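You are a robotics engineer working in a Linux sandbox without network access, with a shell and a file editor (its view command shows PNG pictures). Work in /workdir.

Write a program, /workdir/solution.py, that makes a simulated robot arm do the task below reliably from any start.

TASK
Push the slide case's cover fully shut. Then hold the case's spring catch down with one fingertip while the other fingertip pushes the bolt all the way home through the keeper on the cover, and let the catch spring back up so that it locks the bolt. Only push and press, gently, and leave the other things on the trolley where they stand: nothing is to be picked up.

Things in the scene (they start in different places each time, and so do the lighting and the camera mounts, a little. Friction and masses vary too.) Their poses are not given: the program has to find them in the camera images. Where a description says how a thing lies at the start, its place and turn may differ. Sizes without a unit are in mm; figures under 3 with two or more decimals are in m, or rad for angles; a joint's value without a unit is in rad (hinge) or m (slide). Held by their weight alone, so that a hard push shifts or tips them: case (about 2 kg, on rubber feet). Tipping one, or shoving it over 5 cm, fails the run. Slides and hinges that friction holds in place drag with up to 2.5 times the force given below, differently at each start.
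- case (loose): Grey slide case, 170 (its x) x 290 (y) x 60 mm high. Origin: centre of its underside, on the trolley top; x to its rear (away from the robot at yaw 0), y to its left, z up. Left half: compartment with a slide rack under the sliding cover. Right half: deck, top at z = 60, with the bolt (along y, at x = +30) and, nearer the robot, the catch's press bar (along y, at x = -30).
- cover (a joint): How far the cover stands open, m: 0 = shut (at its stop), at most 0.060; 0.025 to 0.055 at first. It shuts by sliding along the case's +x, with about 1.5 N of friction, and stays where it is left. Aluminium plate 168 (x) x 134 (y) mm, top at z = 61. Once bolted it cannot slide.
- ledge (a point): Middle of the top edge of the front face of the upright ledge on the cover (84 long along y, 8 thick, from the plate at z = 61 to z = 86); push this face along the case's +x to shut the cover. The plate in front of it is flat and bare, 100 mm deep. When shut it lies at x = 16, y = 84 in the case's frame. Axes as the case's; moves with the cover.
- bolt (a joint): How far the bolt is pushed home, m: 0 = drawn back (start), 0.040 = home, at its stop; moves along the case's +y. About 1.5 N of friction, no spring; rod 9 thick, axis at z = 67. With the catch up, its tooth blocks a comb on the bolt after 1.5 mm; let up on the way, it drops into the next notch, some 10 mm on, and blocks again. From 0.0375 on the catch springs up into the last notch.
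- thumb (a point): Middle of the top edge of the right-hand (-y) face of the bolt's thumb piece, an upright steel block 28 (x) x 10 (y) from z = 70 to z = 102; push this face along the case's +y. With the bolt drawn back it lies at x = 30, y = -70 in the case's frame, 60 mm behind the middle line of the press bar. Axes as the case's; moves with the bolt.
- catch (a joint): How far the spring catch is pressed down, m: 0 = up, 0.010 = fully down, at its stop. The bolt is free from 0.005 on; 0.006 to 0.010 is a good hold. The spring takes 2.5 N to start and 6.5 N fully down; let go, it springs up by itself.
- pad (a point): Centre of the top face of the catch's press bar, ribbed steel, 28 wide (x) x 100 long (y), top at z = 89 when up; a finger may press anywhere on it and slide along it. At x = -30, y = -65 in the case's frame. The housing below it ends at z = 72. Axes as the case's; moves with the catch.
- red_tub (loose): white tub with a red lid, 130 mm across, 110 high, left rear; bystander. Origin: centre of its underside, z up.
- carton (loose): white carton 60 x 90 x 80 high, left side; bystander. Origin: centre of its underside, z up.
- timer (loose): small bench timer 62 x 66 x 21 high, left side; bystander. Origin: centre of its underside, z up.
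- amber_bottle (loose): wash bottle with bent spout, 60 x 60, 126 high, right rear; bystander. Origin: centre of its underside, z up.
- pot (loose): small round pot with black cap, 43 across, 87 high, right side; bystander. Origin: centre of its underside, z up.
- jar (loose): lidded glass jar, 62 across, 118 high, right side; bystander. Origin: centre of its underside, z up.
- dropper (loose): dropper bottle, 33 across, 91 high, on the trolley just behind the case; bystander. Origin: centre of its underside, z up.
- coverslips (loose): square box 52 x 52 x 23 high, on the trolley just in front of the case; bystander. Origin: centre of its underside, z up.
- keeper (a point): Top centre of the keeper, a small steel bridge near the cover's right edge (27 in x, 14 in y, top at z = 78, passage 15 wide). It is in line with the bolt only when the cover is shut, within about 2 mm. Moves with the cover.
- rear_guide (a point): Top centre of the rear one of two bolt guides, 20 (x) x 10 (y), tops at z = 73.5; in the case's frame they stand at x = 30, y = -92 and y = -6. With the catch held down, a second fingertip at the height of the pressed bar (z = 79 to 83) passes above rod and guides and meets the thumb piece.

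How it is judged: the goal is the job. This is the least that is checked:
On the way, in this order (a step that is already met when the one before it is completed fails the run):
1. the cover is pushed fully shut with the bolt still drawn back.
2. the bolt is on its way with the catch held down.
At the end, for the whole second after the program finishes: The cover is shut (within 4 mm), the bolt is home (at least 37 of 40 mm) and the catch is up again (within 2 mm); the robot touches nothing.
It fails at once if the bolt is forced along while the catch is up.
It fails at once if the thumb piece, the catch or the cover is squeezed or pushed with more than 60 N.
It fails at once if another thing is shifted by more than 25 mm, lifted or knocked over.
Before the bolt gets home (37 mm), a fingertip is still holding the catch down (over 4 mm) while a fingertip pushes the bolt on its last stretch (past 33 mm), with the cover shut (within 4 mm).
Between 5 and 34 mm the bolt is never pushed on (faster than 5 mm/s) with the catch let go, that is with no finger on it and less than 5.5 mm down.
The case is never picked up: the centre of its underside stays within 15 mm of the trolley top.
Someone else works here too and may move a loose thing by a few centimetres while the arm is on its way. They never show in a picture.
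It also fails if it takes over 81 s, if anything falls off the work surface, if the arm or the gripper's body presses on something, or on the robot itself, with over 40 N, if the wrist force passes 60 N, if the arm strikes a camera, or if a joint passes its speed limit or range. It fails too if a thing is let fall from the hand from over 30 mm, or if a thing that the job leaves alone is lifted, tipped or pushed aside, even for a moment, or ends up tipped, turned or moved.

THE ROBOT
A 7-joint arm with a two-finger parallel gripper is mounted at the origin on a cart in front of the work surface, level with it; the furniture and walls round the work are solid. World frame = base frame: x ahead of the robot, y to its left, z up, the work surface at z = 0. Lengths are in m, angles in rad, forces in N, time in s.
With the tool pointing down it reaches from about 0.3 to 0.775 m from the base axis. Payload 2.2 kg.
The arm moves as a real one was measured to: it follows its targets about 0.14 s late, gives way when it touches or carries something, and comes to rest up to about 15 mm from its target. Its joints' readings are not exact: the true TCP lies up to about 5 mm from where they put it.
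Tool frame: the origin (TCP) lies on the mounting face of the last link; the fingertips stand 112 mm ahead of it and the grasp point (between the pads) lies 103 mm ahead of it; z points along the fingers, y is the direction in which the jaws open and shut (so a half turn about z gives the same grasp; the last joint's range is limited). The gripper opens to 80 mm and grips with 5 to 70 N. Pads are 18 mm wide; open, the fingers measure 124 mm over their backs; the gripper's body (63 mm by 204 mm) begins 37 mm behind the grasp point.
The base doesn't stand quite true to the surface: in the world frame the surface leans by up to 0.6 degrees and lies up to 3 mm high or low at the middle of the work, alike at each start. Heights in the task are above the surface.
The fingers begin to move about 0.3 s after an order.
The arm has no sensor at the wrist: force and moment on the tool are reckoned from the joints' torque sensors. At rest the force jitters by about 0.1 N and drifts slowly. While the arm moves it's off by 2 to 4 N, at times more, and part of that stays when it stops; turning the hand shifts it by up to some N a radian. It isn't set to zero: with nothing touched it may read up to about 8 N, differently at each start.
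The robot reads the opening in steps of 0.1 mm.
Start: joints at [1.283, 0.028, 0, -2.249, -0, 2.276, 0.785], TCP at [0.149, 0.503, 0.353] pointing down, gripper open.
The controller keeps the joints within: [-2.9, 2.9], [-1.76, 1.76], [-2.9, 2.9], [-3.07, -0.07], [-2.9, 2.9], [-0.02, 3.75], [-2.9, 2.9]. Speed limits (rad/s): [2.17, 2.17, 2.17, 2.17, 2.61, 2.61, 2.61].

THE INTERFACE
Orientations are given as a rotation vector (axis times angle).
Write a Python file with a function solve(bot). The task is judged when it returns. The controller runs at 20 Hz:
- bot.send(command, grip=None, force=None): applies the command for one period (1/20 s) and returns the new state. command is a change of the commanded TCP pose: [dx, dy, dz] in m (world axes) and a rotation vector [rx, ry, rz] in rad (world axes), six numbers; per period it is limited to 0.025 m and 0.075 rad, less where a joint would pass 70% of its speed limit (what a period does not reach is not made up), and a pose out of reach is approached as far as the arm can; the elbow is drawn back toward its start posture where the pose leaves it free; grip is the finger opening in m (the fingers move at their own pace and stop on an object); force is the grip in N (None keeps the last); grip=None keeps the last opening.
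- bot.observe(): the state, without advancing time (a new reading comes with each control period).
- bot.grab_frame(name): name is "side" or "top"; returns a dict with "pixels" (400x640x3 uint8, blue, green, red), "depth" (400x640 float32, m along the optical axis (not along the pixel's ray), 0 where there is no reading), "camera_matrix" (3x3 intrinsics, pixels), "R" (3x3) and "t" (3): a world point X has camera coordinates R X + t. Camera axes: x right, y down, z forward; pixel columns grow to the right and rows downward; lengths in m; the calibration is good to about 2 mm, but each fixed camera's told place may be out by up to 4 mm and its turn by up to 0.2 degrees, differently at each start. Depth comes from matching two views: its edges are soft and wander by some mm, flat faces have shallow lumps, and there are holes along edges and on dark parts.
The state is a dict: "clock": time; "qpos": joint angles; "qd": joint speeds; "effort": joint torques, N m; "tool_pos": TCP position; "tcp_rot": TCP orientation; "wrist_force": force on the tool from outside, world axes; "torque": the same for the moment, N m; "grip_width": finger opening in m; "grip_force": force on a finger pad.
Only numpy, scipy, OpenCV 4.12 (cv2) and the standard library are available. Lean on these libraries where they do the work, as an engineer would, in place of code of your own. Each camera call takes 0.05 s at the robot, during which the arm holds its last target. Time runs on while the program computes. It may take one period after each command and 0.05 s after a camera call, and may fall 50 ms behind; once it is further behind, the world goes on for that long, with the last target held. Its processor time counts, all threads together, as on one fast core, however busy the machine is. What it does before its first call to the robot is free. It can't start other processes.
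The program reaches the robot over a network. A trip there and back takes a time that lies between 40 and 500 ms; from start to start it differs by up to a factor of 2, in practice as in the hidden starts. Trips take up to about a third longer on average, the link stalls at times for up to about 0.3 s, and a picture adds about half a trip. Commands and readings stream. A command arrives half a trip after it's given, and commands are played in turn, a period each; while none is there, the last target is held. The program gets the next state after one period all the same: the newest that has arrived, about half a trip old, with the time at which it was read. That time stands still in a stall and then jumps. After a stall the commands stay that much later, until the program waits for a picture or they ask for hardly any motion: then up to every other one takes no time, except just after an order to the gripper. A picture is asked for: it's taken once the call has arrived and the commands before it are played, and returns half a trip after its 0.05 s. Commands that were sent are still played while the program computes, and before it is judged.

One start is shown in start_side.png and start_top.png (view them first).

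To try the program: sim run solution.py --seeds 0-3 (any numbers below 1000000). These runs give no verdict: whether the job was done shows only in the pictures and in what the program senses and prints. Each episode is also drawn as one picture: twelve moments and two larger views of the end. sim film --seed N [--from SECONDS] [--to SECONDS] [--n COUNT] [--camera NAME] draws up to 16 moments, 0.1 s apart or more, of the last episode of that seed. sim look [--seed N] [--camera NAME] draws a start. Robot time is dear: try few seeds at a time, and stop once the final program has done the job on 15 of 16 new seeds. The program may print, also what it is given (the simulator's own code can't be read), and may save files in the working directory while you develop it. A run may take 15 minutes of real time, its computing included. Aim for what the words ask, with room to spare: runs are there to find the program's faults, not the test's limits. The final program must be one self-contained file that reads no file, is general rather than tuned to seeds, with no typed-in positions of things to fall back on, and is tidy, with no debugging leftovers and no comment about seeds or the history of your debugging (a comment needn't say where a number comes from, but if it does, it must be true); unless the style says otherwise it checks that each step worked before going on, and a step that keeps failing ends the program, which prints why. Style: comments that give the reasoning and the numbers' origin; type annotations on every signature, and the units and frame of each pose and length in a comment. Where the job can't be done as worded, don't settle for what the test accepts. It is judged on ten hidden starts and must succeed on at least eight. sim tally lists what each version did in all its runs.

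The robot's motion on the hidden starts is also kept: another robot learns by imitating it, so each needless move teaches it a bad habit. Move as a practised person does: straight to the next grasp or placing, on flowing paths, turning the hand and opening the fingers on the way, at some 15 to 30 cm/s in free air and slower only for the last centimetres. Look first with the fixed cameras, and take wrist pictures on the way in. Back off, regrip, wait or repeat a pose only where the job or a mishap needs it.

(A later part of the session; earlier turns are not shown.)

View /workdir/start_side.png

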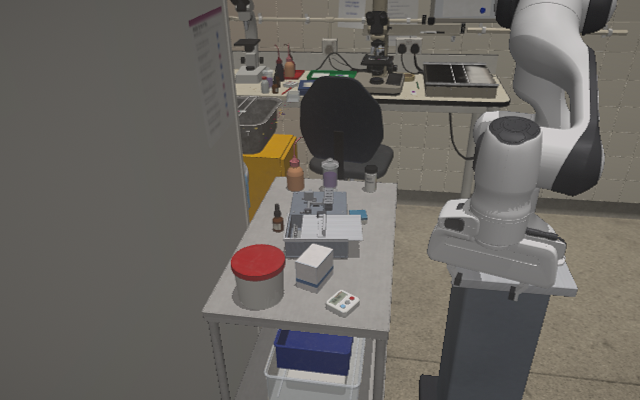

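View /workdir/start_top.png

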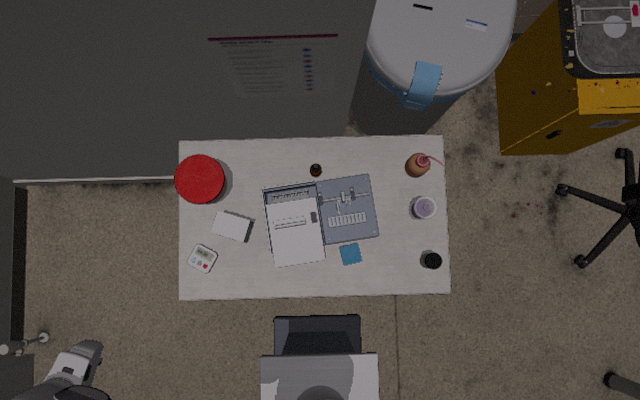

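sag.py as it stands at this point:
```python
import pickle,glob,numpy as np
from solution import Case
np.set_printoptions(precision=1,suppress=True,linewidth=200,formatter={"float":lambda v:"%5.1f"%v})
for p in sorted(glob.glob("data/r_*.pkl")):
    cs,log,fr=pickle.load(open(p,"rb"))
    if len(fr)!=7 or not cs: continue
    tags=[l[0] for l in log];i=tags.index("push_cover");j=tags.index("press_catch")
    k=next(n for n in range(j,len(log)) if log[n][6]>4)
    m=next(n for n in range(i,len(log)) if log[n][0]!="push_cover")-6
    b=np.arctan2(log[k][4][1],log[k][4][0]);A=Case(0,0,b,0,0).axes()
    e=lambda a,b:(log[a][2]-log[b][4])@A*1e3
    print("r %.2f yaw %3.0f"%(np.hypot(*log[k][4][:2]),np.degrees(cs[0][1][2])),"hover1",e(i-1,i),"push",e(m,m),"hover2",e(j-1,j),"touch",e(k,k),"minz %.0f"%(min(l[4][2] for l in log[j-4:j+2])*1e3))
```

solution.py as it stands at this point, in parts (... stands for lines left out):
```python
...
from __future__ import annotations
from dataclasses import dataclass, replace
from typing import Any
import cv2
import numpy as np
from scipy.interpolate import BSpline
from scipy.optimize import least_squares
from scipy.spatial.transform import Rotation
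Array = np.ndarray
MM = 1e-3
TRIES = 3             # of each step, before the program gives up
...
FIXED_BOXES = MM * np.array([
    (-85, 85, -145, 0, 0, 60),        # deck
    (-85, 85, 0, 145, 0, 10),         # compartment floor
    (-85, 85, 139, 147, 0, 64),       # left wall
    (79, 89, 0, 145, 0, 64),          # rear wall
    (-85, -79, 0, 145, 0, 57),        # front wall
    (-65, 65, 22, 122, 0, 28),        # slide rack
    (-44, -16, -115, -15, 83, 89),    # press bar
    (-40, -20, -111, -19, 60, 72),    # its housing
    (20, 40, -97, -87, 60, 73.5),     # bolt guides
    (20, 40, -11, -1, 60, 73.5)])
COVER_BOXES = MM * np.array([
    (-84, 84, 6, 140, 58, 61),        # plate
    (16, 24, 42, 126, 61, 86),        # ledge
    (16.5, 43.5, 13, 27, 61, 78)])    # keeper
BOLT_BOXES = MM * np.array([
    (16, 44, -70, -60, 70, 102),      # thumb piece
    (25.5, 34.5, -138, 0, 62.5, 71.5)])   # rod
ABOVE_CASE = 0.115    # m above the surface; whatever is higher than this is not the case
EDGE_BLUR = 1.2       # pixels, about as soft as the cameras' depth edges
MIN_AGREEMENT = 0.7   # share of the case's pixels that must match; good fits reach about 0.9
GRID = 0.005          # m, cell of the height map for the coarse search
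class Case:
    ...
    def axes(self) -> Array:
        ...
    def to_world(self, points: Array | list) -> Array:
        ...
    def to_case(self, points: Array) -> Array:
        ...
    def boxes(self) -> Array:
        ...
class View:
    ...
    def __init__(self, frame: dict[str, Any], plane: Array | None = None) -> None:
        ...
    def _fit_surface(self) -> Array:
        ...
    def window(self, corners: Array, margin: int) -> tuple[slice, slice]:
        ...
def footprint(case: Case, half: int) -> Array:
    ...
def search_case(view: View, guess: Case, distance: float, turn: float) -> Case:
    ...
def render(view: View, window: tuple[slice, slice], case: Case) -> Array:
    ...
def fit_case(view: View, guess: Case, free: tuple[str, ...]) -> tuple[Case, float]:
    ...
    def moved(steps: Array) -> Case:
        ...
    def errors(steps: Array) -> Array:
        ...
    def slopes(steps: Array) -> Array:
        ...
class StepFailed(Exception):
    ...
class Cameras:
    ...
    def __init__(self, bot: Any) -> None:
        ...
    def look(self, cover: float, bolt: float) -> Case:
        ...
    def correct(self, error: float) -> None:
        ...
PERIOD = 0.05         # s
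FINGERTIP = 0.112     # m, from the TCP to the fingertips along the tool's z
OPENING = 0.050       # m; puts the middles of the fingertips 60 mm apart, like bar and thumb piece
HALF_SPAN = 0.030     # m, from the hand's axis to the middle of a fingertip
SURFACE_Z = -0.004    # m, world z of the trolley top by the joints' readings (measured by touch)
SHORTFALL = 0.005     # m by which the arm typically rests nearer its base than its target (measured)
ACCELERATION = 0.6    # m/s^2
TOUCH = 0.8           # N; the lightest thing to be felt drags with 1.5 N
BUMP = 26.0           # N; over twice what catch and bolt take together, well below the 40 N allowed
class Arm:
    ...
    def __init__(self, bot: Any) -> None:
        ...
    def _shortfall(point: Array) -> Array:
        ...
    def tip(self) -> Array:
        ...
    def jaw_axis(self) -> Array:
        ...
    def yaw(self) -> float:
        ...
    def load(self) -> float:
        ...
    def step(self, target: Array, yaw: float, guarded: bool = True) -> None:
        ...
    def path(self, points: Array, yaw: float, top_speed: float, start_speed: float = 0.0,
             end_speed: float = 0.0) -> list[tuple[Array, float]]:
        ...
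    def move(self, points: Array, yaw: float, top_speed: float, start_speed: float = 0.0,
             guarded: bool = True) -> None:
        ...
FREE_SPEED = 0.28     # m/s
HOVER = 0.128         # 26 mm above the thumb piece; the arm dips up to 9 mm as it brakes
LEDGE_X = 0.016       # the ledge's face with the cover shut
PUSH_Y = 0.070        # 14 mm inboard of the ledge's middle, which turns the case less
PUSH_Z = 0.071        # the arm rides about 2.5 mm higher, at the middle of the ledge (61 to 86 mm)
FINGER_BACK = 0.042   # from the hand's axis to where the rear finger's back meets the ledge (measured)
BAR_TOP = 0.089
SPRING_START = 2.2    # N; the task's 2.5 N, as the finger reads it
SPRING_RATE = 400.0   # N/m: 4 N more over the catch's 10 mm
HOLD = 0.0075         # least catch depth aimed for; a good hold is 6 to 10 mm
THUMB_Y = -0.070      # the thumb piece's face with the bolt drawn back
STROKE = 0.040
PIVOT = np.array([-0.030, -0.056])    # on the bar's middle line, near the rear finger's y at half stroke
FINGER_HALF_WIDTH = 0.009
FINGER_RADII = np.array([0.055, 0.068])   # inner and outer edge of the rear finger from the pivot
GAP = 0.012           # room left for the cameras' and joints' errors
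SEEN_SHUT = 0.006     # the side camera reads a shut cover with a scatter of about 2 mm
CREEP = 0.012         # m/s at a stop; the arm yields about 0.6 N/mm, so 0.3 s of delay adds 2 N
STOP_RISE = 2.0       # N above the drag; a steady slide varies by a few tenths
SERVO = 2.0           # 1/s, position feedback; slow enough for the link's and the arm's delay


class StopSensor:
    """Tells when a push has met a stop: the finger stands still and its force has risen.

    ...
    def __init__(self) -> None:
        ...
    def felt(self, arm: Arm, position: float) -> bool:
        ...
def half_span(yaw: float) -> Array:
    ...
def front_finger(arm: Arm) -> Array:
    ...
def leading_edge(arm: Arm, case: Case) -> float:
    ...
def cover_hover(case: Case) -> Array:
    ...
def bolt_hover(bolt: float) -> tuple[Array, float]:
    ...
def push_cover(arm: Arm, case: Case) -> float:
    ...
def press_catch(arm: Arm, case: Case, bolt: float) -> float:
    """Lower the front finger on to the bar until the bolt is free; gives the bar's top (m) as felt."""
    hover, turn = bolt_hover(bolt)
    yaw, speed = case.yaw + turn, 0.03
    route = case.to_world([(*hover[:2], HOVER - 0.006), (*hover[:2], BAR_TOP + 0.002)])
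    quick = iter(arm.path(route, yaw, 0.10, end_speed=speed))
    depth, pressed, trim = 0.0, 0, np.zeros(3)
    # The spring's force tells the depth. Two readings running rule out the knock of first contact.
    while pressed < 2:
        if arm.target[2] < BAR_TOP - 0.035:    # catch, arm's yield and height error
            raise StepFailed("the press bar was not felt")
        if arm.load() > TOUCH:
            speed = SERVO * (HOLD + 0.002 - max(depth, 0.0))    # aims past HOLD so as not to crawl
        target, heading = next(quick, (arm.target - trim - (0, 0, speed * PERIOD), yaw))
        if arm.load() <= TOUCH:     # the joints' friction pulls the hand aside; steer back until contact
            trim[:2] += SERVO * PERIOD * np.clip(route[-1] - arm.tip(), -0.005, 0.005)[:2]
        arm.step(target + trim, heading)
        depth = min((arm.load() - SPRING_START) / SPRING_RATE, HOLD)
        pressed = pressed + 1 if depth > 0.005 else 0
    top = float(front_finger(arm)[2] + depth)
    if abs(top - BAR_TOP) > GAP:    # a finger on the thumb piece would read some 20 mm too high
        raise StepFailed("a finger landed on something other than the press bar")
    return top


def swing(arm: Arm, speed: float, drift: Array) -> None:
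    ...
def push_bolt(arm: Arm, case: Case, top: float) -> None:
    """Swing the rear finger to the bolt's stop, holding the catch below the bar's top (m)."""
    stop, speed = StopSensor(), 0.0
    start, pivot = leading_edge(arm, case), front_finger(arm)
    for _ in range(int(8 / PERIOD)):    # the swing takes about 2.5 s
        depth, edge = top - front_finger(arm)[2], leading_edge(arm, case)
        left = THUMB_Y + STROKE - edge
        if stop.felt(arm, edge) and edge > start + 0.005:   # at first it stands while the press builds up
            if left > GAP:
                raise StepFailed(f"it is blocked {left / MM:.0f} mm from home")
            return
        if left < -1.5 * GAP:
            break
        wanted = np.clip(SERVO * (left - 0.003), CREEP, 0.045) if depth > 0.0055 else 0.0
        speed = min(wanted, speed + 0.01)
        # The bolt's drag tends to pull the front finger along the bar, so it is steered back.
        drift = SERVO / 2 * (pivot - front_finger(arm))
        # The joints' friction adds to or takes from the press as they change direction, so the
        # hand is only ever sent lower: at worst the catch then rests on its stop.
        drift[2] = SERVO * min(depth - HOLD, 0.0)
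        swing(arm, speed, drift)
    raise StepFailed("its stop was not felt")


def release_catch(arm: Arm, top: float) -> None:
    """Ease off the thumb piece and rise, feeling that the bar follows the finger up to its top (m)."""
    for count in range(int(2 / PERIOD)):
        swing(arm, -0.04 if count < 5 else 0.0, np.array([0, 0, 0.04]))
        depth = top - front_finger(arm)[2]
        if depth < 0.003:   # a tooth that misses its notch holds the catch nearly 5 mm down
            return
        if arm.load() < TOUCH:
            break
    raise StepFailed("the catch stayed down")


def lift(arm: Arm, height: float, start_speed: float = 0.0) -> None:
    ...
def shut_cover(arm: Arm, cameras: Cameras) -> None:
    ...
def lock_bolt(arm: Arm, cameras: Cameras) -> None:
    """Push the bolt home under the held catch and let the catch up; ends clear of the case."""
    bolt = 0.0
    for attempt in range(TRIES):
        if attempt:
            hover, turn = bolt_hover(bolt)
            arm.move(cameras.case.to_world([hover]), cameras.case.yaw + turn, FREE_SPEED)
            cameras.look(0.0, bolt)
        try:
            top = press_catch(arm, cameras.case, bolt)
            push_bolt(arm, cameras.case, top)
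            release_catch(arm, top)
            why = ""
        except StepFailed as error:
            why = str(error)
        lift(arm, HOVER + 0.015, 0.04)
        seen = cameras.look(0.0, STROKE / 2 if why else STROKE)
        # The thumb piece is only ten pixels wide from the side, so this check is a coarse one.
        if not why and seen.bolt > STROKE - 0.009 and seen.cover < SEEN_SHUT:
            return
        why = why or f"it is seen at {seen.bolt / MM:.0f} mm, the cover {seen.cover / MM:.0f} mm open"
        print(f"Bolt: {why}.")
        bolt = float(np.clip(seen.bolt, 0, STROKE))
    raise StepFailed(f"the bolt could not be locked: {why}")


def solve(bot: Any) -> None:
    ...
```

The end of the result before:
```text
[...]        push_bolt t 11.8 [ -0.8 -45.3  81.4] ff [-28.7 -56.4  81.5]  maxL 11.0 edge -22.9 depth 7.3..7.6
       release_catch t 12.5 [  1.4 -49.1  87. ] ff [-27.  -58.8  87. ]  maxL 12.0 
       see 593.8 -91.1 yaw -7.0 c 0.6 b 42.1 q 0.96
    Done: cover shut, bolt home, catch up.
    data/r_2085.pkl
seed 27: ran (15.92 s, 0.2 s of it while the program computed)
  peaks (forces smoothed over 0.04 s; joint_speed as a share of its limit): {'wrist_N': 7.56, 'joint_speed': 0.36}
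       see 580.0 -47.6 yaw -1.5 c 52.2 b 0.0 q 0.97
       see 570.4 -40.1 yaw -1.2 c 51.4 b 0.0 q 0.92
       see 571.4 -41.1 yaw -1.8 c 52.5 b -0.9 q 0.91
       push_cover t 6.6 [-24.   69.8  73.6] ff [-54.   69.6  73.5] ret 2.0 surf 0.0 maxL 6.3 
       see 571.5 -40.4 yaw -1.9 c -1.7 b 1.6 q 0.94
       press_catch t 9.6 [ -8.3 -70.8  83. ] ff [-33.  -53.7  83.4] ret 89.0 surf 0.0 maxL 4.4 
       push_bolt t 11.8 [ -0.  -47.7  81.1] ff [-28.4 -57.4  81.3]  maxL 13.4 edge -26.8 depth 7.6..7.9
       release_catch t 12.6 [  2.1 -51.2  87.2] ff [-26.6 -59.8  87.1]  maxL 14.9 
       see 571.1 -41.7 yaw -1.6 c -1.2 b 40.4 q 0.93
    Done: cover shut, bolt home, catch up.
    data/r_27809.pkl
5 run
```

```bash
cd /workdir; cat > diffs.py <<'E'
import pickle,glob,numpy as np,cv2,sys
ims=[]
for p in sorted(glob.glob("data/r_*.pkl")+glob.glob("data/old/r_*.pkl"))[:30]:
    cs,log,fr=pickle.load(open(p,"rb"))
    a,b=[cv2.cvtColor(f["pixels"],cv2.COLOR_BGR2GRAY)[110:320,160:470] for f in (fr[0],fr[-2])]
    im=cv2.convertScaleAbs(cv2.merge([a,a,b]),alpha=1.4);cv2.putText(im,p[5:],(2,12),0,.4,(0,255,0));ims.append(im)
while len(ims)%6: ims.append(ims[0]*0)
cv2.imwrite("a.png",np.vstack([np.hstack(ims[i:i+6]) for i in range(0,len(ims),6)]))
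E
python3 diffs.py
cat > inj1.py <<'E'

_ci=Cameras.__init__
def _init(s,b):
    _ci(s,b);s.case=replace(s.case,x=s.case.x+.04,y=s.case.y-.025,yaw=s.case.yaw+.15)
Cameras.__init__=_init
_le=leading_edge;_n=[0]
_felt=StopSensor.felt
def felt(s,arm,pos):
    r=_felt(s,arm,pos)
    if _tag[0]=="push_bolt" and not _n[0] and pos>-.056: _n[0]=1;return True
    return r
StopSensor.felt=felt
E
cat > inj2.py <<'E'

_bh=bolt_hover
def bolt_hover(b):
    return _bh(b+(.026 if sum(c[0]=="push_bolt" for c in _cases)==0 and len(_fr)<5 else 0))
E
cat solution.py hook.py inj1.py > dev1.py; cat solution.py hook.py inj2.py > dev2.py; sim run dev1.py --seeds 25; sim run dev2.py --seeds 25
```

View /workdir/a.png

```text
seed 25: ran (18.69 s, 0.22 s of it while the program computed)
  peaks (forces smoothed over 0.04 s; joint_speed as a share of its limit): {'wrist_N': 9.66, 'joint_speed': 0.37}
  printed:
       see 476.4 15.0 yaw -4.4 c 24.9 b 0.0 q 0.98
       see 475.0 20.5 yaw -3.8 c 23.4 b 0.0 q 0.92
       see 475.7 21.4 yaw -3.7 c 23.9 b 4.7 q 0.94
       push_cover t 6.3 [-22.3  68.9  73.9] ff [-52.3  68.7  73.8] ret 3.7 surf 0.0 maxL 6.4 
       see 475.3 20.9 yaw -3.7 c -2.2 b 4.7 q 0.95
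       press_catch t 9.2 [ -8.4 -73.7  82.9] ff [-33.  -56.5  83.1] ret 88.8 surf 0.0 maxL 4.4 
      !! push_bolt it is blocked 24 mm from home
       see 476.9 21.0 yaw -4.0 c 1.2 b 27.6 q 0.94
    Bolt: it is blocked 24 mm from home.
       see 475.9 20.4 yaw -3.8 c -1.0 b 29.4 q 0.94
       press_catch t 13.1 [ -1.9 -59.7  83.4] ff [-31.7 -56.3  83.7] ret 88.8 surf 0.0 maxL 4.4 
       push_bolt t 14.7 [ -1.4 -48.2  81.1] ff [-29.9 -57.4  81.3]  maxL 10.7 edge -27.9 depth 5.1..7.8
       release_catch t 15.5 [  0.6 -52.   87.1] ff [-28.4 -59.8  87.1]  maxL 11.7 
       see 476.0 20.3 yaw -4.0 c -0.7 b 43.5 q 0.96
    Done: cover shut, bolt home, catch up.
    data/r_23037.pkl
seed 25 drawn, picture: /workdir/pics/film_39_25.png
1 run
seed 25: ran (16.84 s, 0.07 s of it while the program computed)
  peaks (forces smoothed over 0.04 s; joint_speed as a share of its limit): {'wrist_N': 30.57, 'joint_speed': 0.32}
  printed:
       see 476.4 15.0 yaw -4.4 c 24.9 b 0.0 q 0.98
       see 475.0 20.5 yaw -3.8 c 23.4 b 0.0 q 0.92
       see 475.2 20.7 yaw -4.5 c 24.4 b 6.6 q 0.95
       push_cover t 5.7 [-22.8  70.4  73.9] ff [-52.8  70.9  73.7] ret 3.2 surf 0.0 maxL 6.1 
       see 475.6 20.7 yaw -4.1 c 0.6 b 5.3 q 0.96
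      !! press_catch the hand met 32 N
       see 475.9 20.9 yaw -3.9 c 0.2 b 8.4 q 0.94
    Bolt: the hand met 32 N.
       see 475.9 19.7 yaw -4.0 c -0.8 b 2.4 q 0.94
       press_catch t 11.0 [ -4.6 -71.8  82.6] ff [-31.6 -58.7  82.8] ret 88.8 surf 0.0 maxL 23.5 
       push_bolt t 12.8 [ -2.  -47.4  80.8] ff [-30.5 -56.8  80.7]  maxL 11.2 edge -27.0 depth 7.9..8.2
       release_catch t 13.6 [ -0.1 -51.4  87.2] ff [-29.  -59.4  87.1]  maxL 11.8 
       see 476.2 20.5 yaw -4.1 c -0.8 b 43.5 q 0.94
    Done: cover shut, bolt home, catch up.
    data/r_23037.pkl
seed 25 drawn, picture: /workdir/pics/film_40_25.png
1 run
```

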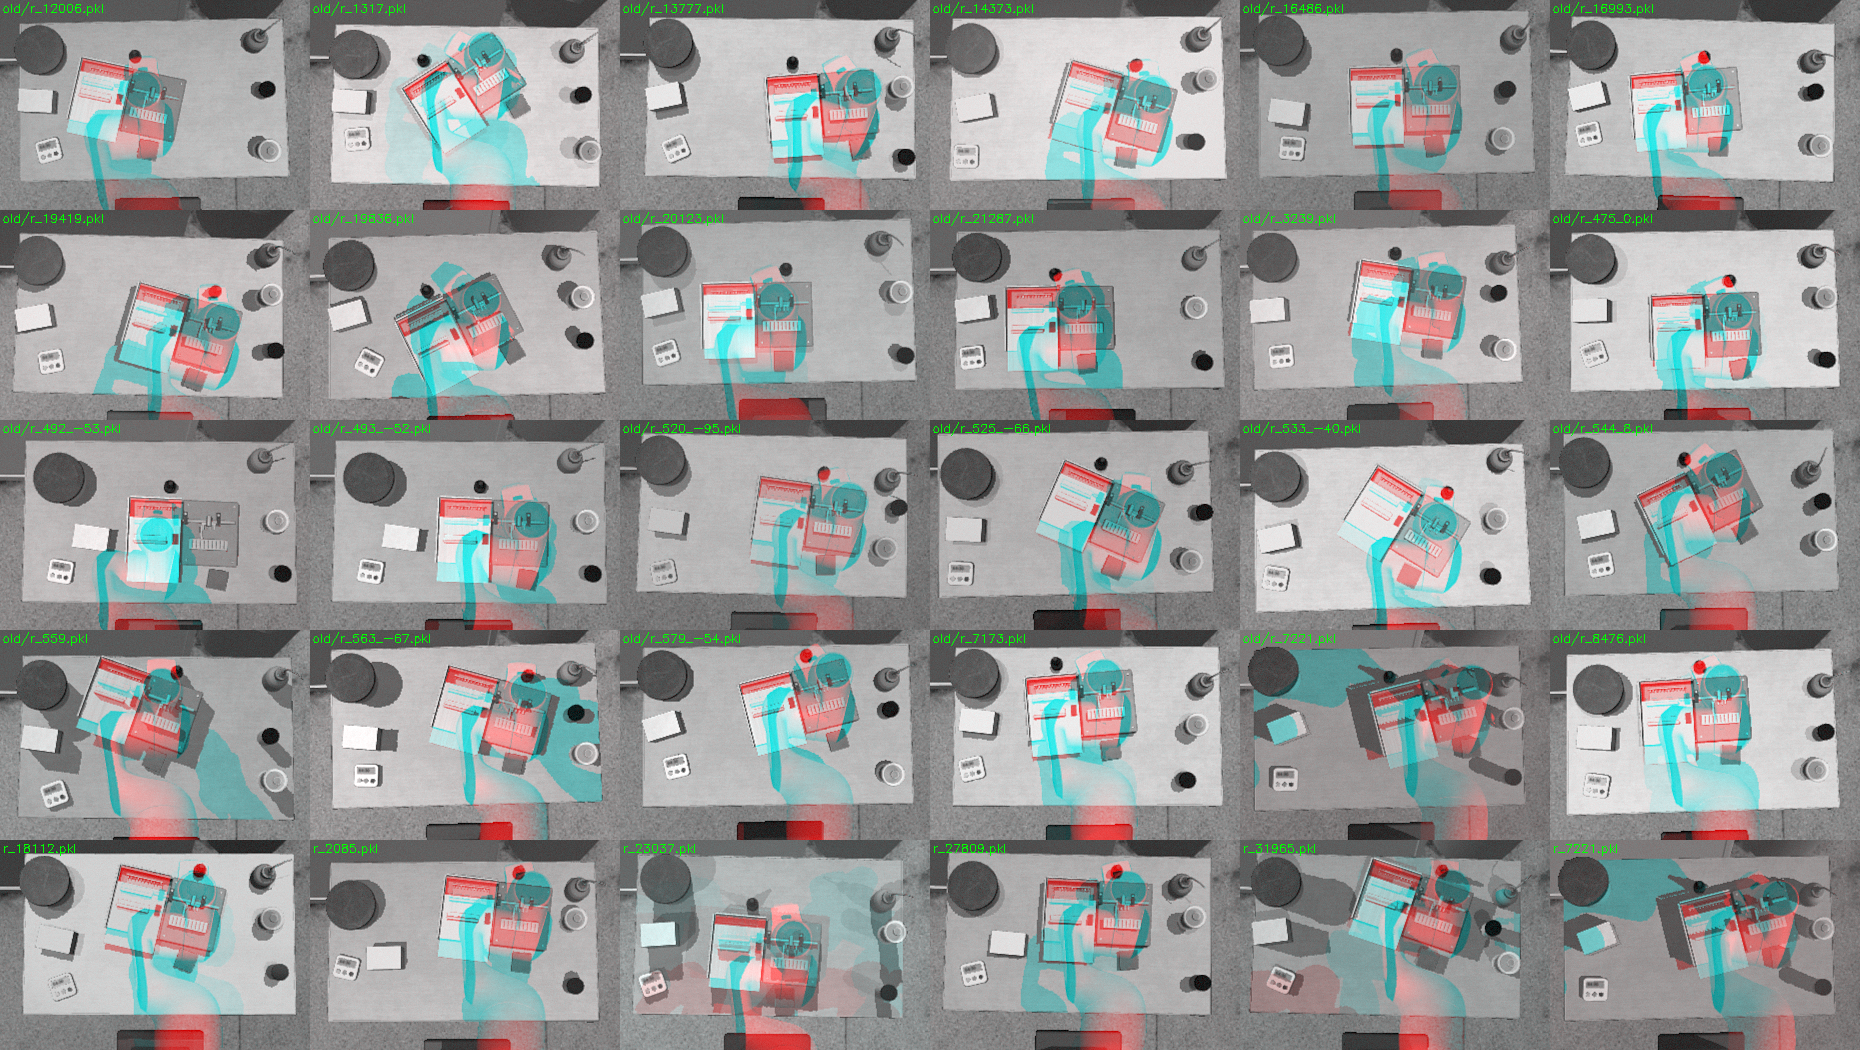

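```bash
cd /workdir; python3 - <<'E'
s=open("solution.py").read()
def rep(a,b):
    global s
    assert a in s,a
    s=s.replace(a,b)
rep("arm.path(route, yaw, 0.10,","arm.path(route, yaw, 0.08,")
rep('''            if left > GAP:
                raise StepFailed(f"it is blocked {left / MM:.0f} mm from home")
            return
''','''            why = f"it is blocked {left / MM:.0f} mm from home" if left > GAP else ""
            break
''')
rep('''    stop, speed = StopSensor(), 0.0
''','''    stop, speed, why = StopSensor(), 0.0, "its stop was not felt"
''')
rep('''    raise StepFailed("its stop was not felt")
''','''    # Home or not, ease off the thumb piece before the catch comes up. The press is unloaded meanwhile.
    for _ in range(5):
        swing(arm, -0.04, RISE)
    if why:
        raise StepFailed(why)
''')
rep('''    """Ease off the thumb piece and rise, feeling that the bar follows the finger up to its top (m)."""
    for count in range(int(2 / PERIOD)):
        swing(arm, -0.04 if count < 5 else 0.0, np.array([0, 0, 0.04]))
''','''    """Rise, feeling that the bar follows the finger up to its top (m above the surface)."""
    for _ in range(int(2 / PERIOD)):
        arm.step(arm.target + RISE * PERIOD, arm.target_yaw)
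''')
rep("STOP_RISE = 2.0 ","RISE = np.array([0, 0, 0.04])     # m/s, world, off the catch: a reading about every 2 mm\nSTOP_RISE = 2.0 ")
rep("lift(arm, HOVER + 0.015, 0.04)","lift(arm, HOVER + 0.015, RISE[2])")
s=s.replace("STOP_RISE = 2.0       #","STOP_FORCE = 2.0      #").replace("STOP_RISE","STOP_FORCE")
open("solution.py","w").write(s)
E
cat solution.py; awk 'length>105{print FILENAME": "FNR" "length}' solution.py
```

```text
"""Shut the slide case's cover, hold its catch down and push its bolt home.

The case is found by fitting a box model to the fixed cameras' depth. The cameras and the joints
are each some millimetres out, so every push ends by touch. The bolt is pushed by turning the hand
about the fingertip that holds the catch: dragging that fingertip along the bar would add its
friction to the bolt's, and the two together come close to the 8 N or so that shift the case.

Units are m, rad, s and N unless noted. "World" is the base frame, "case" the case's own frame.
"""
from __future__ import annotations

from dataclasses import dataclass, replace
from typing import Any

import cv2
import numpy as np
from scipy.interpolate import BSpline
from scipy.optimize import least_squares
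from scipy.spatial.transform import Rotation

Array = np.ndarray
MM = 1e-3
TRIES = 3             # of each step, before the program gives up
cv2.setNumThreads(1)  # all threads' time counts, and the pictures are small

# ------------------------------------------------------------------ seeing the case

# The case as boxes: (x0, x1, y0, y1, z0, z1), mm, case frame, cover shut and bolt drawn back.
# Sizes are the task's; those it leaves out (walls, rack, rod's ends) are read off the pictures.
FIXED_BOXES = MM * np.array([
    (-85, 85, -145, 0, 0, 60),        # deck
    (-85, 85, 0, 145, 0, 10),         # compartment floor
    (-85, 85, 139, 147, 0, 64),       # left wall
    (79, 89, 0, 145, 0, 64),          # rear wall
    (-85, -79, 0, 145, 0, 57),        # front wall
    (-65, 65, 22, 122, 0, 28),        # slide rack
    (-44, -16, -115, -15, 83, 89),    # press bar
    (-40, -20, -111, -19, 60, 72),    # its housing
    (20, 40, -97, -87, 60, 73.5),     # bolt guides
    (20, 40, -11, -1, 60, 73.5)])
COVER_BOXES = MM * np.array([
    (-84, 84, 6, 140, 58, 61),        # plate
    (16, 24, 42, 126, 61, 86),        # ledge
    (16.5, 43.5, 13, 27, 61, 78)])    # keeper
BOLT_BOXES = MM * np.array([
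    (16, 44, -70, -60, 70, 102),      # thumb piece
    (25.5, 34.5, -138, 0, 62.5, 71.5)])   # rod
ABOVE_CASE = 0.115    # m above the surface; whatever is higher than this is not the case
EDGE_BLUR = 1.2       # pixels, about as soft as the cameras' depth edges
MIN_AGREEMENT = 0.7   # share of the case's pixels that must match; good fits reach about 0.9
GRID = 0.005          # m, cell of the height map for the coarse search


@dataclass(frozen=True)
class Case:
    """Origin x, y (m, world), turn about z (rad), cover opening (m) and bolt travel (m)."""
    x: float
    y: float
    yaw: float
    cover: float
    bolt: float

    def axes(self) -> Array:
        """The case's axes as columns, in the world frame."""
        return Rotation.from_euler("z", self.yaw).as_matrix()

    def to_world(self, points: Array | list) -> Array:
        """Points (m) from the case frame to the world frame; z stays the height above the surface."""
        return np.asarray(points) @ self.axes().T + (self.x, self.y, 0)

    def to_case(self, points: Array) -> Array:
        """Points (m) from the world frame to the case frame."""
        return (points - (self.x, self.y, 0)) @ self.axes()

    def boxes(self) -> Array:
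        """All boxes (m, case frame) with the cover and the bolt where they now are."""
        return np.vstack([FIXED_BOXES,
                          COVER_BOXES - self.cover * np.array([1, 1, 0, 0, 0, 0]),
                          BOLT_BOXES + self.bolt * np.array([0, 0, 1, 1, 0, 0])])


class View:
    """One depth picture, as rays and points (m) in the world frame levelled to the trolley top."""

    def __init__(self, frame: dict[str, Any], plane: Array | None = None) -> None:
        self.depth = frame["depth"]
        matrix, rot = frame["camera_matrix"], frame["R"]
        rows, cols = np.indices(self.depth.shape, dtype=np.float32)
        to_world = (rot.T @ np.linalg.inv(matrix)).astype(np.float32)
        self.rays = cv2.transform(cv2.merge([cols, rows, np.ones_like(rows)]), to_world)
        self.eye = (-rot.T @ frame["t"]).astype(np.float32)
        self.plane = self._fit_surface() if plane is None else plane
        # The lean is under a degree, so a shear levels the picture as well as a turn would.
        shear = np.array([[1, 0, 0], [0, 1, 0], [-self.plane[0], -self.plane[1], 1]], np.float32)
        self.rays = cv2.transform(self.rays, shear)
        self.eye = shear @ self.eye - np.float32([0, 0, self.plane[2]])
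        self.to_pixel = np.linalg.inv(shear @ to_world)
        self.points = self.eye + self.rays * self.depth[..., None]
        height = self.points[..., 2]
        # Soft depth edges smear the arm over its neighbours, so its mask is widened.
        tall = cv2.dilate(((height > ABOVE_CASE) & (self.depth > 0)).astype(np.uint8),
                          np.ones((7, 7), np.uint8))
        self.usable = (self.depth > 0) & (height > -0.02) & (tall == 0)

    def _fit_surface(self) -> Array:
        """(a, b, c) of the trolley top z = a x + b y + c (m, world) as this camera sees it."""
        pts = (self.eye + self.rays[::2, ::2] * self.depth[::2, ::2, None]).reshape(-1, 3)
        reach = np.hypot(pts[:, 0], pts[:, 1])
        pts = pts[(np.abs(pts[:, 2]) < 0.02) & (pts[:, 0] > 0.3) & (reach < 0.775)]
        design = np.column_stack([pts[:, :2], np.ones(len(pts))])
        return least_squares(lambda p: design @ p - pts[:, 2], np.zeros(3), lambda p: design,
                             loss="cauchy", f_scale=0.004).x

    def window(self, corners: Array, margin: int) -> tuple[slice, slice]:
        """The rows and columns that hold the given points (m, world), with a margin in pixels."""
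        pix = (corners - self.eye) @ self.to_pixel.T
        pix = pix[:, :2] / pix[:, 2:]
        size = self.depth.shape[::-1]
        low = np.clip(pix.min(0) - margin, 0, size).astype(int)
        high = np.clip(pix.max(0) + margin + 1, 0, size).astype(int)
        return slice(low[1], high[1]), slice(low[0], high[0])


def footprint(case: Case, half: int) -> Array:
    """1 where the case is at least 50 mm high, on a world-aligned grid centred on its origin."""
    ticks = GRID * np.arange(-half, half + 1)
    x, y = np.tensordot(case.axes()[:2, :2].T, np.meshgrid(ticks, ticks, indexing="ij"), 1)
    mask = np.zeros(x.shape, np.float32)
    for x0, x1, y0, y1, _, top in case.boxes():
        if top > 0.05:
            mask[(x > x0) & (x < x1) & (y > y0) & (y < y1)] = 1
    return mask


def search_case(view: View, guess: Case, distance: float, turn: float) -> Case:
    """Coarse pose, up to a distance (m, along x and y) and a turn (rad) from the guess."""
    half = 42       # cells; holds the case's farthest corner with the cover wide open
    size = 2 * (half + round(distance / GRID)) + 1
    corner = np.array([guess.x, guess.y]) - GRID * (size // 2)
    pts = view.points[view.usable]
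    cells = np.rint((pts[:, :2] - corner) / GRID).astype(int)
    inside = ((cells >= 0) & (cells < size)).all(1)
    heights = np.full((size, size), np.nan)
    np.fmax.at(heights, tuple(cells[inside].T), pts[inside, 2])
    # Cells at the height of deck and cover vote for the case, low ones against, the others abstain.
    votes = (np.abs(heights - 0.062) < 0.012).astype(np.float32) - (heights < 0.035)
    found = []
    for yaw in guess.yaw + np.arange(-turn, turn + 0.01, np.radians(3)):
        score = cv2.matchTemplate(votes, footprint(replace(guess, yaw=yaw), half), cv2.TM_CCORR)
        _, high, _, place = cv2.minMaxLoc(score)
        found.append((high, yaw, place))
    _, yaw, place = max(found)
    x, y = corner + GRID * (np.array(place[::-1]) + half)
    return replace(guess, x=x, y=y, yaw=yaw)


def render(view: View, window: tuple[slice, slice], case: Case) -> Array:
    """The depth picture (m) that the case on a bare surface would give, with soft edges."""
    axes = case.axes().astype(np.float32)
    eye = (view.eye - np.float32([case.x, case.y, 0])) @ axes
    inverse = [1 / (part + np.float32(1e-9))
               for part in cv2.split(cv2.transform(view.rays[window], axes.T))]
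    depth = -eye[2] * inverse[2]
    for box in case.boxes().astype(np.float32).reshape(-1, 3, 2) - eye[:, None]:
        hits = [(low * inv, high * inv) for (low, high), inv in zip(box, inverse)]
        enter = np.maximum(np.maximum(np.minimum(*hits[0]), np.minimum(*hits[1])), hits[2][1])
        leave = np.minimum(np.minimum(np.maximum(*hits[0]), np.maximum(*hits[1])), hits[2][0])
        np.minimum(depth, enter, out=depth, where=enter < leave)
    return cv2.GaussianBlur(depth, (0, 0), EDGE_BLUR)


def fit_case(view: View, guess: Case, free: tuple[str, ...]) -> tuple[Case, float]:
    """Refine the named fields against the depth picture; also gives the share of pixels that agree."""
    outline = np.array([(x, y, z) for x in (-0.145, 0.09) for y in (-0.15, 0.15) for z in (0, 0.1)])
    window = view.window(guess.to_world(outline), 3)
    # Whatever stands on the trolley more than 20 mm outside the case's outline is a bystander.
    x, y, z = np.moveaxis(guess.to_case(view.points[window]), -1, 0)
    front = np.where(y > -0.02, -0.105 - guess.cover, -0.105)
    bystander = (z > 0.012) & ((x < front) | (x > 0.105) | (np.abs(y) > 0.165))
    usable = view.usable[window] & ~bystander
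    measured = view.depth[window][usable]
    # One unit of each unknown moves an edge by about half a pixel, so that differences see it.
    units = np.array([0.012 if name == "yaw" else 0.0015 for name in free])

    def moved(steps: Array) -> Case:
        return replace(guess, **{name: getattr(guess, name) + float(step)
                                 for name, step in zip(free, steps * units)})

    def errors(steps: Array) -> Array:
        return (render(view, window, moved(steps))[usable] - measured).astype(float)

    def slopes(steps: Array) -> Array:
        return np.column_stack([(errors(steps + step) - errors(steps - step)) / 2
                                for step in np.eye(len(free))])

    fit = least_squares(errors, np.zeros(len(free)), slopes, loss="soft_l1", f_scale=0.008,
                        x_scale=4.0, max_nfev=8, ftol=1e-3)
    case = moved(fit.x)
    on_case = (view.eye[2] + view.rays[window][usable, 2] * (measured + fit.fun)) > 0.04
    return case, float(np.mean(np.abs(fit.fun[on_case]) < 0.012))


class StepFailed(Exception):
    """A step did not work; the message says why."""


class Cameras:
    """Finds the case with both cameras, then follows it with the side one, which sees under the hand."""

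    def __init__(self, bot: Any) -> None:
        self.bot = bot
        top, side = View(bot.grab_frame("top")), View(bot.grab_frame("side"))
        free = ("x", "y", "yaw", "cover")
        # Search all that the top camera has below it, with the case's front turned up to 75 degrees
        # from the robot and the cover at the middle of its starting range.
        guess = search_case(top, Case(*top.eye[:2], 0.0, 0.040, 0.0), 0.35, np.radians(75))
        from_top, agreement = fit_case(top, guess, free)
        if agreement < MIN_AGREEMENT:
            raise StepFailed("the top camera does not show the case")
        from_side, _ = fit_case(side, from_top, free)
        # The cameras' mounting errors are independent, so the mean of the two is the best guess.
        self.side_bias = np.array([from_side.x - from_top.x, from_side.y - from_top.y]) / 2
        self.side_plane = side.plane
        self.case = replace(from_top, x=from_top.x + self.side_bias[0], y=from_top.y + self.side_bias[1])

    def look(self, cover: float, bolt: float) -> Case:
        """Find the case afresh, starting from the cover opening and bolt travel (m) expected."""
        for _ in range(TRIES):
            view = View(self.bot.grab_frame("side"), self.side_plane)
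            # It may have been moved by a few centimetres.
            guess = search_case(view, replace(self.case, cover=cover, bolt=bolt), 0.08, np.radians(24))
            seen, agreement = fit_case(view, guess, ("x", "y", "yaw", "cover", "bolt"))
            if agreement >= MIN_AGREEMENT:
                self.case = replace(seen, x=seen.x - self.side_bias[0], y=seen.y - self.side_bias[1])
                return self.case
        raise StepFailed("the side camera does not show the case")

    def correct(self, error: float) -> None:
        """Allow from now on for the case having been felt this much (m) farther along its x than seen."""
        # Larger differences than the mounts and joints can cause are not a matter of calibration.
        dx, dy = np.clip(error, -0.008, 0.008) * self.case.axes()[:2, 0]
        self.side_bias -= (dx, dy)
        self.case = replace(self.case, x=self.case.x + dx, y=self.case.y + dy)


# ------------------------------------------------------------------ moving the arm

PERIOD = 0.05         # s
FINGERTIP = 0.112     # m, from the TCP to the fingertips along the tool's z
OPENING = 0.050       # m; puts the middles of the fingertips 60 mm apart, like bar and thumb piece
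HALF_SPAN = 0.030     # m, from the hand's axis to the middle of a fingertip
SURFACE_Z = -0.004    # m, world z of the trolley top by the joints' readings (measured by touch)
SHORTFALL = 0.005     # m by which the arm typically rests nearer its base than its target (measured)
ACCELERATION = 0.6    # m/s^2
TOUCH = 0.8           # N; the lightest thing to be felt drags with 1.5 N
BUMP = 26.0           # N; over twice what catch and bolt take together, well below the 40 N allowed


class Arm:
    """Steers the downward-pointing hand by its tip, the point midway between the fingertips.

    Points are in m, in the world frame with z counted from the surface. `yaw` (rad, world) is the
    direction from the front finger to the rear one.
    """

    def __init__(self, bot: Any) -> None:
        self.bot = bot
        self.state = bot.observe()
        self.idle_force = self.state["wrist_force"]
        self.sent_tcp = self.state["tool_pos"]
        self.sent_rot = Rotation.from_rotvec(self.state["tcp_rot"])
        self.target, self.target_yaw = self.tip() - self._shortfall(self.tip()), self.yaw()

    @staticmethod
    def _shortfall(point: Array) -> Array:
        """What must be added to a target (m, world) for the arm to come to rest on it."""
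        return SHORTFALL * np.r_[point[:2], 0] / np.linalg.norm(point[:2])

    def tip(self) -> Array:
        """Where the joints put the tip."""
        reach = Rotation.from_rotvec(self.state["tcp_rot"]).apply([0, 0, FINGERTIP])
        return self.state["tool_pos"] + reach - (0, 0, SURFACE_Z)

    def jaw_axis(self) -> Array:
        """Unit vector (world) from the front finger to the rear one."""
        return Rotation.from_rotvec(self.state["tcp_rot"]).apply([0, 1, 0])

    def yaw(self) -> float:
        """The hand's yaw by the joints."""
        x, y, _ = self.jaw_axis()
        return float(np.arctan2(y, x))

    def load(self) -> float:
        """Force (N) on both fingers together. The pad reading is their mean, and unlike the wrist
        estimate it is not disturbed by the arm's own motion."""
        return 2 * self.state["grip_force"]

    def step(self, target: Array, yaw: float, guarded: bool = True) -> None:
        """Command a tip position and yaw for one period; if guarded, a hard contact ends the step."""
        tcp = target + self._shortfall(target) + (0, 0, SURFACE_Z + FINGERTIP)
        rot = Rotation.from_euler("xz", [np.pi, yaw + np.pi / 2])
        change = np.r_[tcp - self.sent_tcp, (rot * self.sent_rot.inv()).as_rotvec()]
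        self.state = self.bot.send(change, grip=OPENING)
        self.sent_tcp, self.sent_rot, self.target, self.target_yaw = tcp, rot, target, yaw
        force = max(self.load(), np.linalg.norm(self.state["wrist_force"] - self.idle_force))
        if guarded and force > BUMP:
            raise StepFailed(f"the hand met {force:.0f} N")

    def path(self, points: Array, yaw: float, top_speed: float, start_speed: float = 0.0,
             end_speed: float = 0.0) -> list[tuple[Array, float]]:
        """One (target, yaw) per period along a curve that rounds off the points and ends on the last.

        Speeds are in m/s. The hand turns on the way.
        """
        control = np.vstack([self.target, points])
        degree = min(2, len(control) - 1)
        knots = np.r_[[0] * degree, np.linspace(0, 1, len(control) - degree + 1), [1] * degree]
        curve = BSpline(knots, control, degree)(np.linspace(0, 1, 200))
        along = np.r_[0, np.cumsum(np.linalg.norm(np.diff(curve, axis=0), axis=1) + 1e-9)]
        speed = np.sqrt(np.minimum(start_speed ** 2 + 2 * ACCELERATION * along,
                                   end_speed ** 2 + 2 * ACCELERATION * (along[-1] - along)))
        speed = np.minimum(speed, top_speed)
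        times = np.r_[0, np.cumsum(2 * np.diff(along) / (speed[1:] + speed[:-1]))]
        turn = yaw - self.target_yaw
        count = int(np.ceil(max(times[-1], abs(turn) / 0.6) / PERIOD))    # 0.6 rad/s on average
        ticks = np.linspace(0, times[-1], count + 1)[1:]
        targets = np.column_stack([np.interp(ticks, times, column) for column in curve.T])
        share = ticks / times[-1]
        return list(zip(targets, self.target_yaw + turn * share ** 2 * (3 - 2 * share)))

    def move(self, points: Array, yaw: float, top_speed: float, start_speed: float = 0.0,
             guarded: bool = True) -> None:
        """Follow such a path to rest at its end."""
        for target, heading in self.path(points, yaw, top_speed, start_speed):
            self.step(target, heading, guarded)


# ------------------------------------------------------------------ the job
# Lengths in m, case frame.

FREE_SPEED = 0.28     # m/s
HOVER = 0.128         # 26 mm above the thumb piece; the arm dips up to 9 mm as it brakes
LEDGE_X = 0.016       # the ledge's face with the cover shut
PUSH_Y = 0.070        # 14 mm inboard of the ledge's middle, which turns the case less
PUSH_Z = 0.071        # the arm rides about 2.5 mm higher, at the middle of the ledge (61 to 86 mm)
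FINGER_BACK = 0.042   # from the hand's axis to where the rear finger's back meets the ledge (measured)
BAR_TOP = 0.089
SPRING_START = 2.2    # N; the task's 2.5 N, as the finger reads it
SPRING_RATE = 400.0   # N/m: 4 N more over the catch's 10 mm
HOLD = 0.0075         # least catch depth aimed for; a good hold is 6 to 10 mm
THUMB_Y = -0.070      # the thumb piece's face with the bolt drawn back
STROKE = 0.040
PIVOT = np.array([-0.030, -0.056])    # on the bar's middle line, near the rear finger's y at half stroke
FINGER_HALF_WIDTH = 0.009
FINGER_RADII = np.array([0.055, 0.068])   # inner and outer edge of the rear finger from the pivot
GAP = 0.012           # room left for the cameras' and joints' errors
SEEN_SHUT = 0.006     # the side camera reads a shut cover with a scatter of about 2 mm
CREEP = 0.012         # m/s at a stop; the arm yields about 0.6 N/mm, so 0.3 s of delay adds 2 N
RISE = np.array([0, 0, 0.04])     # m/s, world, off the catch: a reading about every 2 mm
STOP_FORCE = 2.0      # N above the drag; a steady slide varies by a few tenths
SERVO = 2.0           # 1/s, position feedback; slow enough for the link's and the arm's delay


class StopSensor:
    """Tells when a push has met a stop: the finger stands still and its force has risen.

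    Neither sign will do alone. The finger also stands while the link stalls, and the force also
    rises when the catch bottoms out under the other finger.
    """

    def __init__(self) -> None:
        self.readings: list[tuple[float, float, float]] = []

    def felt(self, arm: Arm, position: float) -> bool:
        """Take in the newest reading, with the finger's position (m) along the push."""
        now = arm.state["clock"]
        self.readings.append((now, position, arm.load()))
        times, positions, loads = np.array(self.readings).T
        # Under half of the creep's 1.2 mm in 0.1 s counts as standing.
        standing = position - np.interp(now - 0.1, times, positions) < 0.0005
        drag = loads[(times > now - 0.8) & (loads > TOUCH)]
        peak = loads[times > now - 0.18].max()      # brief if the other finger then slips on the bar
        return bool(standing and len(drag) > 4 and peak > np.percentile(drag, 25) + STOP_FORCE)


def half_span(yaw: float) -> Array:
    """From the front fingertip to the tip (m), in the frame that the yaw is given in."""
    return HALF_SPAN * np.array([np.cos(yaw), np.sin(yaw), 0])


def front_finger(arm: Arm) -> Array:
    """Where the joints put the front fingertip (m, world)."""
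    return arm.tip() - HALF_SPAN * arm.jaw_axis()


def leading_edge(arm: Arm, case: Case) -> float:
    """y (m, case frame) of the rear finger's edge that is foremost in the bolt's direction."""
    turn = arm.yaw() - case.yaw
    return float(case.to_case(front_finger(arm))[1] + np.max(FINGER_RADII * np.sin(turn))
                 + FINGER_HALF_WIDTH * np.cos(turn))


def cover_hover(case: Case) -> Array:
    """Tip position (m, case frame) above the bare plate from which the push on the ledge begins."""
    return np.array([LEDGE_X - case.cover - FINGER_BACK - 2 * GAP, PUSH_Y, HOVER])


def bolt_hover(bolt: float) -> tuple[Array, float]:
    """Tip position (m) and yaw (rad), case frame, above the pivot and short of the thumb piece."""
    behind = THUMB_Y + bolt - FINGER_HALF_WIDTH - GAP - PIVOT[1]
    turn = float(np.arcsin(behind / (2 * HALF_SPAN)))
    return np.r_[PIVOT, HOVER] + half_span(turn), turn


def push_cover(arm: Arm, case: Case) -> float:
    """Swoop down in front of the ledge and push it with the rear finger's back until its stop is felt.

    Gives how much farther along the case's x (m) the stop was than the cameras had it.
    """
    start, shut = cover_hover(case)[0], LEDGE_X - FINGER_BACK
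    # The quick part ends 5 mm early, and the drag holds the arm back by about as much again.
    route = [(start, PUSH_Y, HOVER - 0.01), (start, PUSH_Y, PUSH_Z + 0.012),
             (start + 0.004, PUSH_Y, PUSH_Z), (start + 0.018, PUSH_Y, PUSH_Z),
             (shut - 0.005, PUSH_Y, PUSH_Z)]
    quick = iter(arm.path(case.to_world(route), case.yaw, 0.08, end_speed=CREEP))
    stop = StopSensor()
    while case.to_case(arm.target)[0] < shut + 2 * GAP:
        arm.step(*next(quick, (arm.target + CREEP * PERIOD * case.axes()[:, 0], case.yaw)))
        x = case.to_case(arm.tip())[0]
        if stop.felt(arm, x) and x > shut - GAP:
            return float(x - shut)
    raise StepFailed("the cover's stop was not felt")


def press_catch(arm: Arm, case: Case, bolt: float) -> float:
    """Lower the front finger on to the bar until the bolt is free; gives the bar's top (m) as felt."""
    hover, turn = bolt_hover(bolt)
    yaw, speed = case.yaw + turn, 0.03
    route = case.to_world([(*hover[:2], HOVER - 0.006), (*hover[:2], BAR_TOP + 0.002)])
    quick = iter(arm.path(route, yaw, 0.08, end_speed=speed))
    depth, pressed, trim = 0.0, 0, np.zeros(3)
    # The spring's force tells the depth. Two readings running rule out the knock of first contact.
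    while pressed < 2:
        if arm.target[2] < BAR_TOP - 0.035:    # catch, arm's yield and height error
            raise StepFailed("the press bar was not felt")
        if arm.load() > TOUCH:
            speed = SERVO * (HOLD + 0.002 - max(depth, 0.0))    # aims past HOLD so as not to crawl
        target, heading = next(quick, (arm.target - trim - (0, 0, speed * PERIOD), yaw))
        if arm.load() <= TOUCH:     # the joints' friction pulls the hand aside; steer back until contact
            trim[:2] += SERVO * PERIOD * np.clip(route[-1] - arm.tip(), -0.005, 0.005)[:2]
        arm.step(target + trim, heading)
        depth = min((arm.load() - SPRING_START) / SPRING_RATE, HOLD)
        pressed = pressed + 1 if depth > 0.005 else 0
    top = float(front_finger(arm)[2] + depth)
    if abs(top - BAR_TOP) > GAP:    # a finger on the thumb piece would read some 20 mm too high
        raise StepFailed("a finger landed on something other than the press bar")
    return top


def swing(arm: Arm, speed: float, drift: Array) -> None:
    """One period of turning about the front fingertip.

    `speed` is the rear fingertip's (m/s), `drift` the front one's own velocity (m/s, world).
    """
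    yaw = arm.target_yaw + speed * PERIOD / (2 * HALF_SPAN)
    arm.step(arm.target - half_span(arm.target_yaw) + half_span(yaw) + drift * PERIOD, yaw)


def push_bolt(arm: Arm, case: Case, top: float) -> None:
    """Swing the rear finger to the bolt's stop, holding the catch below the bar's top (m)."""
    stop, speed, why = StopSensor(), 0.0, "its stop was not felt"
    start, pivot = leading_edge(arm, case), front_finger(arm)
    for _ in range(int(8 / PERIOD)):    # the swing takes about 2.5 s
        depth, edge = top - front_finger(arm)[2], leading_edge(arm, case)
        left = THUMB_Y + STROKE - edge
        if stop.felt(arm, edge) and edge > start + 0.005:   # at first it stands while the press builds up
            why = f"it is blocked {left / MM:.0f} mm from home" if left > GAP else ""
            break
        if left < -1.5 * GAP:
            break
        wanted = np.clip(SERVO * (left - 0.003), CREEP, 0.045) if depth > 0.0055 else 0.0
        speed = min(wanted, speed + 0.01)
        # The bolt's drag tends to pull the front finger along the bar, so it is steered back.
        drift = SERVO / 2 * (pivot - front_finger(arm))
        # The joints' friction adds to or takes from the press as they change direction, so the
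        # hand is only ever sent lower: at worst the catch then rests on its stop.
        drift[2] = SERVO * min(depth - HOLD, 0.0)
        swing(arm, speed, drift)
    # Home or not, ease off the thumb piece before the catch comes up. The press is unloaded meanwhile.
    for _ in range(5):
        swing(arm, -0.04, RISE)
    if why:
        raise StepFailed(why)


def release_catch(arm: Arm, top: float) -> None:
    """Rise, feeling that the bar follows the finger up to its top (m above the surface)."""
    for _ in range(int(2 / PERIOD)):
        arm.step(arm.target + RISE * PERIOD, arm.target_yaw)
        depth = top - front_finger(arm)[2]
        if depth < 0.003:   # a tooth that misses its notch holds the catch nearly 5 mm down
            return
        if arm.load() < TOUCH:
            break
    raise StepFailed("the catch stayed down")


def lift(arm: Arm, height: float, start_speed: float = 0.0) -> None:
    """Take the hand straight up, off whatever it touches, to a height (m) above the surface."""
    above = np.r_[arm.target[:2], height]
    arm.move(above[None], arm.target_yaw, 0.15, start_speed, guarded=False)


def shut_cover(arm: Arm, cameras: Cameras) -> None:
    """Shut the cover; ends above the bolt, having seen it shut from there."""
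    for _ in range(TRIES):
        case = cameras.case
        arm.move(case.to_world([cover_hover(case)]), case.yaw, FREE_SPEED)
        # Someone may have moved the case while the arm was on its way.
        case = cameras.look(case.cover, 0.0)
        hover, turn = bolt_hover(0.0)
        try:
            cameras.correct(push_cover(arm, case))
            case = cameras.case
            # Back off the ledge before rising, and be at full height before the press bar.
            clear = case.to_case(arm.tip())[0] - 0.018
            route = [(clear, PUSH_Y, PUSH_Z + 0.004), (clear, PUSH_Y - 0.02, HOVER + 0.005),
                     (hover[0], -0.02, HOVER + 0.005), hover]
            arm.move(case.to_world(route), case.yaw + turn, 0.2, start_speed=0.08)
        except StepFailed as error:
            print(f"Cover: {error}.")
            lift(arm, HOVER)
            arm.move(case.to_world([hover]), case.yaw + turn, FREE_SPEED)
        case = cameras.look(0.0, 0.0)
        if case.cover < SEEN_SHUT:
            return
    raise StepFailed(f"the cover still stands {case.cover / MM:.0f} mm open")


def lock_bolt(arm: Arm, cameras: Cameras) -> None:
    """Push the bolt home under the held catch and let the catch up; ends clear of the case."""
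    bolt = 0.0
    for attempt in range(TRIES):
        if attempt:
            hover, turn = bolt_hover(bolt)
            arm.move(cameras.case.to_world([hover]), cameras.case.yaw + turn, FREE_SPEED)
            cameras.look(0.0, bolt)
        try:
            top = press_catch(arm, cameras.case, bolt)
            push_bolt(arm, cameras.case, top)
            release_catch(arm, top)
            why = ""
        except StepFailed as error:
            why = str(error)
        lift(arm, HOVER + 0.015, RISE[2])
        seen = cameras.look(0.0, STROKE / 2 if why else STROKE)
        # The thumb piece is only ten pixels wide from the side, so this check is a coarse one.
        if not why and seen.bolt > STROKE - 0.009 and seen.cover < SEEN_SHUT:
            return
        why = why or f"it is seen at {seen.bolt / MM:.0f} mm, the cover {seen.cover / MM:.0f} mm open"
        print(f"Bolt: {why}.")
        bolt = float(np.clip(seen.bolt, 0, STROKE))
    raise StepFailed(f"the bolt could not be locked: {why}")


def solve(bot: Any) -> None:
    """Do the job, or print why it could not be done."""
    arm = None
    try:
        cameras = Cameras(bot)
        arm = Arm(bot)
        shut_cover(arm, cameras)
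        lock_bolt(arm, cameras)
        print("Done: cover shut, bolt home, catch up.")
    except StepFailed as error:
        print(f"Stopped: {error}.")
        if arm is not None and arm.tip()[2] < HOVER:
            lift(arm, HOVER)
solution.py: 239 106
solution.py: 476 106
```

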